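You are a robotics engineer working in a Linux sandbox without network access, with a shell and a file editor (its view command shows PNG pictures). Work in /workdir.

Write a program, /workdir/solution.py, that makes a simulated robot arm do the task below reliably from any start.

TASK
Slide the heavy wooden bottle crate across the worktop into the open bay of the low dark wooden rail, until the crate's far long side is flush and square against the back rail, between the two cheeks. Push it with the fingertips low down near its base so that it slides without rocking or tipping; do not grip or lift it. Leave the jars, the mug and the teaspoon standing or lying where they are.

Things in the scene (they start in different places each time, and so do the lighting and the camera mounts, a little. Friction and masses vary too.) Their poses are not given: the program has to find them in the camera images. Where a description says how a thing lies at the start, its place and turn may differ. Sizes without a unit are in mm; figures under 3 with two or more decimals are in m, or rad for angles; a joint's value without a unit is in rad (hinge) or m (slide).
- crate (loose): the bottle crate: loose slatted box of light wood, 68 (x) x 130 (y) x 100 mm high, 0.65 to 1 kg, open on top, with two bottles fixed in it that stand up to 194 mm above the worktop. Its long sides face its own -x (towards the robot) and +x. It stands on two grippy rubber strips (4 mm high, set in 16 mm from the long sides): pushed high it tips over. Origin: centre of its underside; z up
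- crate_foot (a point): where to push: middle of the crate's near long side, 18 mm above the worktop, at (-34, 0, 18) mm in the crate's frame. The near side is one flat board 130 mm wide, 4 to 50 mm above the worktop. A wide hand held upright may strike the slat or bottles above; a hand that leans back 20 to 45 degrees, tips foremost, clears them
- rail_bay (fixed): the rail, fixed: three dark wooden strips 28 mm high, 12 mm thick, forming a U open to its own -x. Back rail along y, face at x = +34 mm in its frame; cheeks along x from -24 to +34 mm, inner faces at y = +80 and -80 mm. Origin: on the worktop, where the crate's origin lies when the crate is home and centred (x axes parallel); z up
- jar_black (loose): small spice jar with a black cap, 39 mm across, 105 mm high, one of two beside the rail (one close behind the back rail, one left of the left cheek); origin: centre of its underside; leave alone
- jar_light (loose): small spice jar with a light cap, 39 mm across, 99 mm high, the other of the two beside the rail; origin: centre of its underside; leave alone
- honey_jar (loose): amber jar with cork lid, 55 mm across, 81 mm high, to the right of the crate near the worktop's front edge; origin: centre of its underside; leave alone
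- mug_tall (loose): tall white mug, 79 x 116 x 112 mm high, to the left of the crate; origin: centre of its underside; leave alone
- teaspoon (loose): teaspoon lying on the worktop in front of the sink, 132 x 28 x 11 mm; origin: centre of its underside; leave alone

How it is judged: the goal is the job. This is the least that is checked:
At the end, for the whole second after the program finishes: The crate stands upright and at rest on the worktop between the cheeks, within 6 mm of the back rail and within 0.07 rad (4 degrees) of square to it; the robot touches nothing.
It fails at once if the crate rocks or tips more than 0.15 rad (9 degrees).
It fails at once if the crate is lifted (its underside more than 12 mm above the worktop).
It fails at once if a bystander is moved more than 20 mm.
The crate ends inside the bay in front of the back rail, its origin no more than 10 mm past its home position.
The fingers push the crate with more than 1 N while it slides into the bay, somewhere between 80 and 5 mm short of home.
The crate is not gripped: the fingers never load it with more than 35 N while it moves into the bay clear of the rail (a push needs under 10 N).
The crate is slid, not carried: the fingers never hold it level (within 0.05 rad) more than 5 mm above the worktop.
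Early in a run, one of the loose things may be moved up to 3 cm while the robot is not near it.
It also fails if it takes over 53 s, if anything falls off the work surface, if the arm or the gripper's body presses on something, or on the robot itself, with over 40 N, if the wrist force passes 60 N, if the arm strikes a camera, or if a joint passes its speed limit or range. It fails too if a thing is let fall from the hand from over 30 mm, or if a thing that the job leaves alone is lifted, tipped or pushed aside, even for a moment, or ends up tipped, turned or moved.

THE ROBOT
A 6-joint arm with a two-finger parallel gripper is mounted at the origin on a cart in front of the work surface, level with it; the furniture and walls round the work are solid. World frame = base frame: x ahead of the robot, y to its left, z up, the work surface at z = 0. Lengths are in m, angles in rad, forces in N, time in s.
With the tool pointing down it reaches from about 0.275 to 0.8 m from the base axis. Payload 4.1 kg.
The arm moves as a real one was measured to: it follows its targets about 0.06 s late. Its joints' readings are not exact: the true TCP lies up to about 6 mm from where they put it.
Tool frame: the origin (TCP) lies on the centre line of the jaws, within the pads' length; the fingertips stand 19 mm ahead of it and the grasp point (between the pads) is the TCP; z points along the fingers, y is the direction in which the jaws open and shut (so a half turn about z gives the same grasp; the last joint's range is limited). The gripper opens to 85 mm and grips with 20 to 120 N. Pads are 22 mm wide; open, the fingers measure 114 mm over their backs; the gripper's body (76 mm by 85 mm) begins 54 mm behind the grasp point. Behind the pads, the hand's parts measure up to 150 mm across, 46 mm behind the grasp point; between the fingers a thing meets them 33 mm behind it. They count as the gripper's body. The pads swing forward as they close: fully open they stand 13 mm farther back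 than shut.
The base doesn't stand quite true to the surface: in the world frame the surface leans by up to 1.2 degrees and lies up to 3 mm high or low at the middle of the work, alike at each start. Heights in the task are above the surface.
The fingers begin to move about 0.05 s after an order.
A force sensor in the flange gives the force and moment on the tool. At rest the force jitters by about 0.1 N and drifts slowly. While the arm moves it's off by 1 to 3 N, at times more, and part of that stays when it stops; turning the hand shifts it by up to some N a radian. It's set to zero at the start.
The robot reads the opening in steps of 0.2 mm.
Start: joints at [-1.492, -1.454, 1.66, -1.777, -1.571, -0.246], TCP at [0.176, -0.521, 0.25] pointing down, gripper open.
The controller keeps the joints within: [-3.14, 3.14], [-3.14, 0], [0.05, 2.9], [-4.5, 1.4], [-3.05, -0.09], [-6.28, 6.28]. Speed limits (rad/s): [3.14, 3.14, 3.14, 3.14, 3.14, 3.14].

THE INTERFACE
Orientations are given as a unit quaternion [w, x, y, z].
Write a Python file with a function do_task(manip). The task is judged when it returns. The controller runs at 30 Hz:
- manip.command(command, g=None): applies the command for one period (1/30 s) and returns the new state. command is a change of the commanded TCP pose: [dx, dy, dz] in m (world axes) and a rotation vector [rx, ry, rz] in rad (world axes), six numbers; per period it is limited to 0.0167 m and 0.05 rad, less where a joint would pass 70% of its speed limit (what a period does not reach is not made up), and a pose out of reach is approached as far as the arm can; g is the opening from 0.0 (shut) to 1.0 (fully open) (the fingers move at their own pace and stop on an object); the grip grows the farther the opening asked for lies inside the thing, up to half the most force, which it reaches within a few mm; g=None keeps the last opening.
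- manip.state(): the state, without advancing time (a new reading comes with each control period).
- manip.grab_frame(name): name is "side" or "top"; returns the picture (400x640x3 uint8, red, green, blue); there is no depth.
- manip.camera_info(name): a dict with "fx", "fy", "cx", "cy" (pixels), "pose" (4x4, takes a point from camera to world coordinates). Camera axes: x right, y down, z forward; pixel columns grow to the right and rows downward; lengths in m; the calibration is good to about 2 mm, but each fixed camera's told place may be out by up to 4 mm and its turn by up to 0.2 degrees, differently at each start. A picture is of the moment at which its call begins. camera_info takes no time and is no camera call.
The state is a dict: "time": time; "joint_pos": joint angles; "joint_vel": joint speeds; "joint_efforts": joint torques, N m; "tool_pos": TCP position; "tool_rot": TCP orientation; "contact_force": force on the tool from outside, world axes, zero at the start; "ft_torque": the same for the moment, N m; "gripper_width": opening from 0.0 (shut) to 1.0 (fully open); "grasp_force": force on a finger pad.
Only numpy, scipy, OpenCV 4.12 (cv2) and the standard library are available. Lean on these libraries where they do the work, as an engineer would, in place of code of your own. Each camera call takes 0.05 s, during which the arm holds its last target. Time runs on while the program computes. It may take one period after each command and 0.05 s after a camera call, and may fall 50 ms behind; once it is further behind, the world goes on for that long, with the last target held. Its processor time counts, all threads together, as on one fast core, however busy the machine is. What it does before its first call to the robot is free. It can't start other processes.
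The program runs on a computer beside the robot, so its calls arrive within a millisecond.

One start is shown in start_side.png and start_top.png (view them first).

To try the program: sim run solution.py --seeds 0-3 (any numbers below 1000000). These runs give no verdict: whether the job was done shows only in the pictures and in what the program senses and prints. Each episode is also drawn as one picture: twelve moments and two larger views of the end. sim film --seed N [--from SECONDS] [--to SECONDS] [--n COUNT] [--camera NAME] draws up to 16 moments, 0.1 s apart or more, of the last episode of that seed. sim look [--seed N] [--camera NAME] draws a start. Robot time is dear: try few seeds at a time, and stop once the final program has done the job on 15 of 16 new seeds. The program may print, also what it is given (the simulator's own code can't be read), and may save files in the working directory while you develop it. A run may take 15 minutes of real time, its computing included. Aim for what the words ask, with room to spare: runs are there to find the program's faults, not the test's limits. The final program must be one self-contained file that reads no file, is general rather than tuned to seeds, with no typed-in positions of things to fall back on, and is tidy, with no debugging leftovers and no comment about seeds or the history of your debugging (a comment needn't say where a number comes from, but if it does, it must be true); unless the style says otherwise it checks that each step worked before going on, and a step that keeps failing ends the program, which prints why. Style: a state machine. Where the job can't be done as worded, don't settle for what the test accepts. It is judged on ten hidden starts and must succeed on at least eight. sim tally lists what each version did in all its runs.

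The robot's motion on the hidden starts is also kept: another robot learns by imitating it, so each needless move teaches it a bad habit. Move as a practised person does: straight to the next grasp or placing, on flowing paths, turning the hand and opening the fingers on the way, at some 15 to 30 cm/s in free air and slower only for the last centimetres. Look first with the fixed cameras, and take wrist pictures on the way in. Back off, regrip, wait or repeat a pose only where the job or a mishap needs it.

View /workdir/start_side.png

View /workdir/start_top.png

```bash
cd /workdir; ls -la; sim --help; which sim; python3 -c "import cv2,scipy,numpy;print(cv2.__version__,scipy.__version__,numpy.__version__)"; nproc
```

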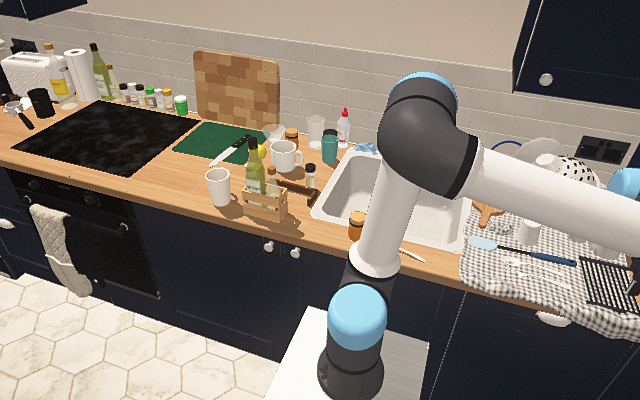

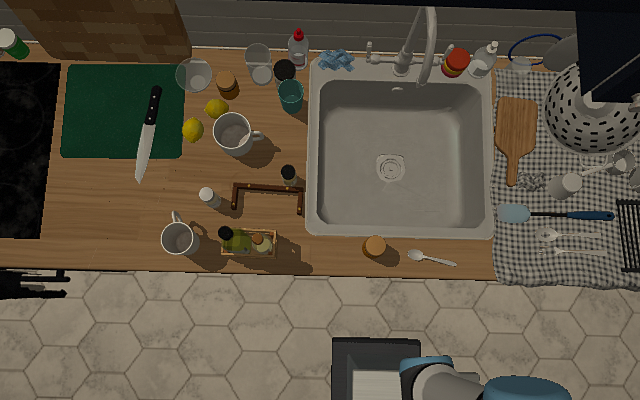

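```text
total 820
drwxr-xr-x  3 agent agent   4096 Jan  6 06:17 .
drwxr-xr-x 23 root  root    4096 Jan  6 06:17 ..
drwxr-xr-x  2 agent agent   4096 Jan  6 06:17 pics
-rw-r--r--  1 agent agent 447813 Jan  1  1970 start_side.png
-rw-r--r--  1 agent agent 375285 Jan  1  1970 start_top.png
usage: sim [-h] {run,look,film,tally} ...

positional arguments:
  {run,look,film,tally}

options:
  -h, --help            show this help message and exit
/bin/sim
4.12.0 1.16.1 2.3.5
4
```

```bash
cd /workdir; sim run --help; sim look --help; sim film --help; ls pics
python3 -c "
import cv2
a=cv2.imread('start_top.png');b=cv2.imread('start_side.png')
cv2.imwrite('z.png',np:=cv2.vconcat([cv2.resize(a[150:290,150:330],None,fx=6,fy=6,interpolation=cv2.INTER_CUBIC),cv2.resize(b[120:240,180:360],None,fx=6,fy=6,interpolation=cv2.INTER_CUBIC)]))"
```

View /workdir/z.png

```text
usage: sim run [-h] [--seeds SEEDS] [--film] program

positional arguments:
  program

options:
  -h, --help     show this help message and exit
  --seeds SEEDS
  --film
usage: sim look [-h] [--seed SEED] [--camera CAMERA]

options:
  -h, --help       show this help message and exit
  --seed SEED
  --camera CAMERA
usage: sim film [-h] [--seed SEED] [--from START] [--to STOP] [--n N]
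                [--camera CAMERA]

options:
  -h, --help       show this help message and exit
  --seed SEED
  --from START
  --to STOP
  --n N
  --camera CAMERA
```

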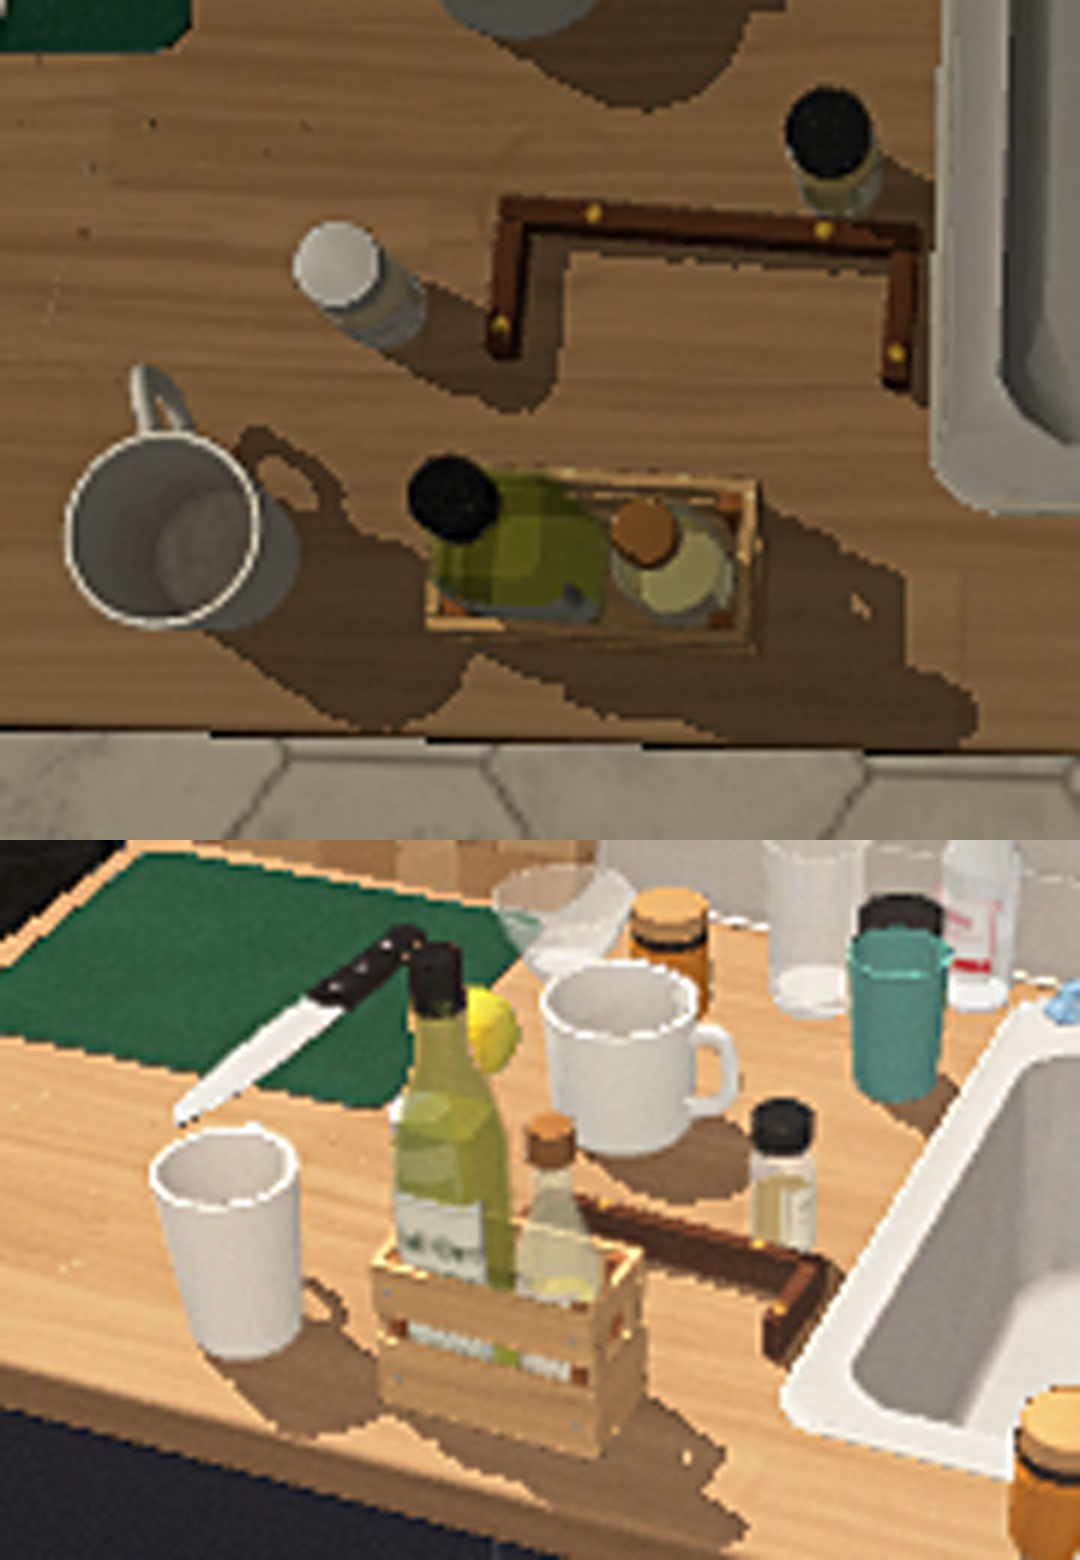

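```bash
cd /workdir; mkdir -p data; cat > cap.py <<'E'
import numpy as np, pickle, os, time
def do_task(m):
    d={'state':m.state()}
    for n in('top','side'):
        d[n]=m.grab_frame(n); d[n+'_info']=m.camera_info(n)
    k=int(abs(d['top_info']['pose'][0][3])*1e7)%100000
    pickle.dump(d,open(f'data/cap_{time.time():.3f}_{k}.pkl','wb'))
    print(k,d['top_info'],d['side_info'],d['state'])
E
sim run cap.py --seeds 0-7; ls -la data pics
```

```text
seed 0: ran (1.4 s)
  peaks (forces smoothed over 0.04 s; joint_speed as a share of its limit): {'wrist_N': 0.01, 'joint_speed': 0.0}
  printed:
    86664 {'fx': 511.27038428314535, 'fy': 511.27038428314535, 'cx': 318.4319068134641, 'cy': 205.59683115816563, 'pose': array([[ 0.00400784, -0.98468885,  0.17427511,  0.32866648],
           [-0.99995175, -0.00238339,  0.00952945,  0.27824267],
           [-0.00896818, -0.17430489, -0.98465089,  1.33924574],
           [ 0.        ,  0.        ,  0.        ,  1.        ]])} {'fx': 432.6310697224746, 'fy': 432.6310697224746, 'cx': 318.6058602935358, 'cy': 201.37299019718276, 'pose': array([[ 0.30708634, -0.58249261,  0.75259573, -0.53685779],
           [-0.95124093, -0.16380586,  0.26135864, -0.11287318],
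           [-0.02895988, -0.79615953, -0.60439335,  0.91018744],
           [ 0.        ,  0.        ,  0.        ,  1.        ]])} {'time': 0.0, 'joint_pos': array([-1.492116, -1.453512,  1.660032, -1.777296, -1.5708  , -0.246156]), 'joint_vel': array([ 0.0013353 , -0.00073195, -0.00379032, -0.0011935 , -0.00312768,
           -0.0002625 ]), 'joint_efforts': array([-1.27032477e-01, -2.75018042e+01, -2.27398849e+01, -2.54336493e+00,
            3.10385830e-03,  1.93398163e-03]), 'tool_pos': array([ 0.17550905, -0.52121425,  0.25029665]), 'tool_rot': array([-6.57701104e-06,  8.12143361e-01, -5.83457935e-01, -7.96308247e-06]), 'contact_force': array([0., 0., 0.]), 'ft_torque': array([-9.06042205e-05, -1.27483033e-03,  7.71158123e-04]), 'grasp_force': 0.0, 'gripper_width': 1.0001405152224825}
seed 1: ran (1.4 s)
  peaks (forces smoothed over 0.04 s; joint_speed as a share of its limit): {'wrist_N': 0.01, 'joint_speed': 0.0}
  printed:
    9078 {'fx': 511.27038428314535, 'fy': 511.27038428314535, 'cx': 318.4319068134641, 'cy': 205.59683115816563, 'pose': array([[-0.0191743 , -0.98852018,  0.1498673 ,  0.33090786],
           [-0.99979642,  0.01989904,  0.00333765,  0.26683094],
           [-0.00628155, -0.14977279, -0.98870049,  1.33621316],
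           [ 0.        ,  0.        ,  0.        ,  1.        ]])} {'fx': 432.6310697224746, 'fy': 432.6310697224746, 'cx': 318.6058602935358, 'cy': 201.37299019718276, 'pose': array([[ 0.30793522, -0.60153259,  0.73711223, -0.51926615],
           [-0.9512227 , -0.1793934 ,  0.25098484, -0.10793582],
           [-0.01874249, -0.77844496, -0.627433  ,  0.93315772],
           [ 0.        ,  0.        ,  0.        ,  1.        ]])} {'time': 0.0, 'joint_pos': array([-1.492092, -1.453488,  1.660008, -1.77732 , -1.570788, -0.246084]), 'joint_vel': array([-9.07020218e-04,  8.48734533e-04, -3.31206961e-03,  2.10850756e-05,
            3.11201054e-03,  2.56679787e-03]), 'joint_efforts': array([-1.26025931e-01, -2.75078908e+01, -2.27375876e+01, -2.54267561e+00,
            8.23299301e-03,  4.39974419e-03]), 'tool_pos': array([ 0.17552588, -0.52122599,  0.25029786]), 'tool_rot': array([-1.28488244e-06,  8.12129357e-01, -5.83477426e-01,  4.36532523e-06]), 'contact_force': array([0., 0., 0.]), 'ft_torque': array([0.01477601, 0.0098501 , 0.00556776]), 'grasp_force': 0.0, 'gripper_width': 1.0001405152224825}
seed 2: ran (1.4 s)
  peaks (forces smoothed over 0.04 s; joint_speed as a share of its limit): {'wrist_N': 0.01, 'joint_speed': 0.0}
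  printed:
    55019 {'fx': 511.27038428314535, 'fy': 511.27038428314535, 'cx': 318.4319068134641, 'cy': 205.59683115816563, 'pose': array([[-0.02877115, -0.98523133,  0.16879407,  0.31550198],
           [-0.99941206,  0.03150336,  0.01353049,  0.25995901],
           [-0.01864825, -0.16830554, -0.98555846,  1.36281473],
           [ 0.        ,  0.        ,  0.        ,  1.        ]])} {'fx': 432.6310697224746, 'fy': 432.6310697224746, 'cx': 318.6058602935358, 'cy': 201.37299019718276, 'pose': array([[ 0.33010785, -0.57738378,  0.74676421, -0.51475544],
           [-0.94345674, -0.17641812,  0.28065287, -0.11415998],
           [-0.03030167, -0.79718544, -0.60297362,  0.92780685],
           [ 0.        ,  0.        ,  0.        ,  1.        ]])} {'time': 0.0, 'joint_pos': array([-1.492068, -1.453488,  1.66002 , -1.777296, -1.570824, -0.246072]), 'joint_vel': array([-0.00131138, -0.00117577,  0.0015189 ,  0.00132597,  0.00154083,
           -0.00264679]), 'joint_efforts': array([-1.27015802e-01, -2.75119822e+01, -2.27400663e+01, -2.54345746e+00,
            3.52502907e-03, -3.26615481e-03]), 'tool_pos': array([ 0.17552846, -0.5212124 ,  0.25028965]), 'tool_rot': array([-3.41241384e-06,  8.12132858e-01, -5.83472553e-01, -2.10014861e-05]), 'contact_force': array([0., 0., 0.]), 'ft_torque': array([-0.00022683,  0.00214663,  0.00161876]), 'grasp_force': 0.0, 'gripper_width': 1.0001405152224825}
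seed 3: ran (1.4 s)
  peaks (forces smoothed over 0.04 s; joint_speed as a share of its limit): {'wrist_N': 0.01, 'joint_speed': 0.0}
  printed:
    9717 {'fx': 511.27038428314535, 'fy': 511.27038428314535, 'cx': 318.4319068134641, 'cy': 205.59683115816563, 'pose': array([[-0.01246411, -0.98751603,  0.15702461,  0.33097172],
           [-0.99977352,  0.01501667,  0.01507991,  0.25946187],
           [-0.01724964, -0.15680109, -0.98747955,  1.35810368],
           [ 0.        ,  0.        ,  0.        ,  1.        ]])} {'fx': 432.6310697224746, 'fy': 432.6310697224746, 'cx': 318.6058602935358, 'cy': 201.37299019718276, 'pose': array([[ 0.35433724, -0.56511998,  0.74503995, -0.53715939],
           [-0.93501728, -0.22579016,  0.27342548, -0.1174682 ],
           [ 0.01370449, -0.79351006, -0.6084028 ,  0.92417959],
           [ 0.        ,  0.        ,  0.        ,  1.        ]])} {'time': 0.0, 'joint_pos': array([-1.492092, -1.453488,  1.659996, -1.777296, -1.570764, -0.246096]), 'joint_vel': array([-0.00184539,  0.00189726, -0.00018825,  0.00197144, -0.00106453,
           -0.00188532]), 'joint_efforts': array([-1.30900660e-01, -2.75188563e+01, -2.27411120e+01, -2.53825005e+00,
            5.71534669e-03, -5.88289528e-04]), 'tool_pos': array([ 0.1755318 , -0.52122342,  0.25030126]), 'tool_rot': array([-1.36135479e-05,  8.12132858e-01, -5.83472553e-01,  9.65715328e-06]), 'contact_force': array([0., 0., 0.]), 'ft_torque': array([-0.01163233,  0.00182194,  0.00886762]), 'grasp_force': 0.0, 'gripper_width': 1.0001405152224825}
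seed 4: ran (1.4 s)
  peaks (forces smoothed over 0.04 s; joint_speed as a share of its limit): {'wrist_N': 0.01, 'joint_speed': 0.0}
  printed:
    26805 {'fx': 511.27038428314535, 'fy': 511.27038428314535, 'cx': 318.4319068134641, 'cy': 205.59683115816563, 'pose': array([[-0.03123336, -0.9839002 ,  0.17596837,  0.33268059],
           [-0.99948258,  0.03209808,  0.00206916,  0.26535702],
           [-0.00768409, -0.17581269, -0.98439365,  1.33366301],
           [ 0.        ,  0.        ,  0.        ,  1.        ]])} {'fx': 432.6310697224746, 'fy': 432.6310697224746, 'cx': 318.6058602935358, 'cy': 201.37299019718276, 'pose': array([[ 0.32271912, -0.57352832,  0.75293933, -0.5301551 ],
           [-0.94647564, -0.200607  ,  0.25286498, -0.10598291],
           [ 0.00601967, -0.79424309, -0.6075703 ,  0.93371719],
           [ 0.        ,  0.        ,  0.        ,  1.        ]])} {'time': 0.0, 'joint_pos': array([-1.492092, -1.453488,  1.660008, -1.777284, -1.570788, -0.246108]), 'joint_vel': array([-0.00064057,  0.00104497, -0.00146542, -0.00129135, -0.00192057,
            0.00050882]), 'joint_efforts': array([-1.27825279e-01, -2.75155836e+01, -2.27411328e+01, -2.54161678e+00,
           -6.26005122e-04, -2.46264219e-03]), 'tool_pos': array([ 0.17552516, -0.52121686,  0.25029426]), 'tool_rot': array([-1.50322992e-05,  8.12136359e-01, -5.83467680e-01, -7.25391463e-06]), 'contact_force': array([0., 0., 0.]), 'ft_torque': array([ 0.00206349, -0.0038594 ,  0.01806011]), 'grasp_force': 0.0, 'gripper_width': 1.0001405152224825}
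seed 5: ran (1.4 s)
  peaks (forces smoothed over 0.04 s; joint_speed as a share of its limit): {'wrist_N': 0.01, 'joint_speed': 0.0}
  printed:
    65549 {'fx': 511.27038428314535, 'fy': 511.27038428314535, 'cx': 318.4319068134641, 'cy': 205.59683115816563, 'pose': array([[-0.01830108, -0.9833147 ,  0.18098972,  0.30655493],
           [-0.99977519,  0.01993614,  0.00721882,  0.26556766],
           [-0.01070661, -0.18081692, -0.98345849,  1.36316211],
           [ 0.        ,  0.        ,  0.        ,  1.        ]])} {'fx': 432.6310697224746, 'fy': 432.6310697224746, 'cx': 318.6058602935358, 'cy': 201.37299019718276, 'pose': array([[ 0.34284268, -0.58472651,  0.73522364, -0.5072534 ],
           [-0.93893495, -0.18886516,  0.28763017, -0.11775909],
           [-0.02932686, -0.78893907, -0.6137712 ,  0.91778093],
           [ 0.        ,  0.        ,  0.        ,  1.        ]])} {'time': 0.0, 'joint_pos': array([-1.49208 , -1.453512,  1.660008, -1.777332, -1.570788, -0.246132]), 'joint_vel': array([ 0.00059493,  0.00369928, -0.00212396, -0.00273808,  0.00057541,
           -0.00031348]), 'joint_efforts': array([-1.27366159e-01, -2.75240907e+01, -2.27457819e+01, -2.53947743e+00,
           -1.87178466e-03,  2.23829199e-03]), 'tool_pos': array([ 0.17553221, -0.52122483,  0.25031186]), 'tool_rot': array([ 1.24627350e-05,  8.12146861e-01, -5.83453062e-01,  1.59845211e-05]), 'contact_force': array([0., 0., 0.]), 'ft_torque': array([-0.01738089, -0.00611305, -0.00148283]), 'grasp_force': 0.0, 'gripper_width': 1.0001405152224825}
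seed 6: ran (1.4 s)
  peaks (forces smoothed over 0.04 s; joint_speed as a share of its limit): {'wrist_N': 0.01, 'joint_speed': 0.0}
  printed:
    52175 {'fx': 511.27038428314535, 'fy': 511.27038428314535, 'cx': 318.4319068134641, 'cy': 205.59683115816563, 'pose': array([[ 0.02281617, -0.98597952,  0.16529916,  0.3152175 ],
           [-0.99964917, -0.0202753 ,  0.01704261,  0.24635222],
           [-0.01345217, -0.16563002, -0.98609621,  1.36238567],
           [ 0.        ,  0.        ,  0.        ,  1.        ]])} {'fx': 432.6310697224746, 'fy': 432.6310697224746, 'cx': 318.6058602935358, 'cy': 201.37299019718276, 'pose': array([[ 0.34751829, -0.57539711,  0.74037099, -0.53312513],
           [-0.93763327, -0.20595597,  0.2800464 , -0.12006855],
           [-0.00865406, -0.79151772, -0.61108494,  0.93274064],
           [ 0.        ,  0.        ,  0.        ,  1.        ]])} {'time': 0.0, 'joint_pos': array([-1.492116, -1.453512,  1.660008, -1.777308, -1.570824, -0.246072]), 'joint_vel': array([-0.00203911,  0.00307279, -0.00030423, -0.00154738, -0.00146277,
            0.00075073]), 'joint_efforts': array([-1.29268612e-01, -2.75160735e+01, -2.27403734e+01, -2.53726702e+00,
            7.96720403e-03,  2.15287594e-03]), 'tool_pos': array([ 0.17550383, -0.52122579,  0.25030946]), 'tool_rot': array([ 1.49169480e-05,  8.12118855e-01, -5.83492044e-01, -5.50895386e-06]), 'contact_force': array([0., 0., 0.]), 'ft_torque': array([ 0.00214978, -0.01163157,  0.00802039]), 'grasp_force': 0.0, 'gripper_width': 1.0001405152224825}
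seed 7: ran (1.4 s)
  peaks (forces smoothed over 0.04 s; joint_speed as a share of its limit): {'wrist_N': 0.01, 'joint_speed': 0.0}
  printed:
    27200 {'fx': 511.27038428314535, 'fy': 511.27038428314535, 'cx': 318.4319068134641, 'cy': 205.59683115816563, 'pose': array([[-0.01640816, -0.98765183,  0.1558032 ,  0.33272003],
           [-0.99977343,  0.01409302, -0.01595252,  0.27685627],
           [ 0.0135598 , -0.15602965, -0.98765929,  1.33252554],
           [ 0.        ,  0.        ,  0.        ,  1.        ]])} {'fx': 432.6310697224746, 'fy': 432.6310697224746, 'cx': 318.6058602935358, 'cy': 201.37299019718276, 'pose': array([[ 0.35434523, -0.5553042 ,  0.75238069, -0.53458861],
           [-0.93509361, -0.21581801,  0.28110944, -0.13292223],
           [ 0.00627605, -0.80315617, -0.5957355 ,  0.90298873],
           [ 0.        ,  0.        ,  0.        ,  1.        ]])} {'time': 0.0, 'joint_pos': array([-1.492116, -1.453488,  1.659996, -1.777344, -1.570788, -0.24612 ]), 'joint_vel': array([-0.00157921,  0.00039962, -0.00037178,  0.00044806,  0.00226477,
           -0.00213684]), 'joint_efforts': array([-1.27945803e-01, -2.75108403e+01, -2.27441356e+01, -2.53284045e+00,
           -3.15438544e-05, -6.37766844e-03]), 'tool_pos': array([ 0.17551416, -0.52124029,  0.25030606]), 'tool_rot': array([ 1.24629268e-05,  8.12132858e-01, -5.83472553e-01,  1.59843716e-05]), 'contact_force': array([0., 0., 0.]), 'ft_torque': array([ 0.01370692, -0.00477766, -0.01265566]), 'grasp_force': 0.0, 'gripper_width': 1.0001405152224825}
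8 run
data:
total 12040
drwxr-xr-x 2 agent agent    4096 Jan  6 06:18 .
drwxr-xr-x 4 agent agent    4096 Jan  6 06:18 ..
-rw-r--r-- 1 agent agent 1537351 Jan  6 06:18 cap_1799216306.574_9078.pkl
-rw-r--r-- 1 agent agent 1537351 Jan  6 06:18 cap_1799216306.686_9717.pkl
-rw-r--r-- 1 agent agent 1537351 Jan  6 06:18 cap_1799216306.726_86664.pkl
-rw-r--r-- 1 agent agent 1537351 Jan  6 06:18 cap_1799216308.143_55019.pkl
-rw-r--r-- 1 agent agent 1537351 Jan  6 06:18 cap_1799216319.551_26805.pkl
-rw-r--r-- 1 agent agent 1537351 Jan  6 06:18 cap_1799216320.232_52175.pkl
-rw-r--r-- 1 agent agent 1537351 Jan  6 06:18 cap_1799216320.234_65549.pkl
-rw-r--r-- 1 agent agent 1537351 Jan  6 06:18 cap_1799216321.361_27200.pkl

pics:
total 8
drwxr-xr-x 2 agent agent 4096 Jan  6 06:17 .
drwxr-xr-x 4 agent agent 4096 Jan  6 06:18 ..
```

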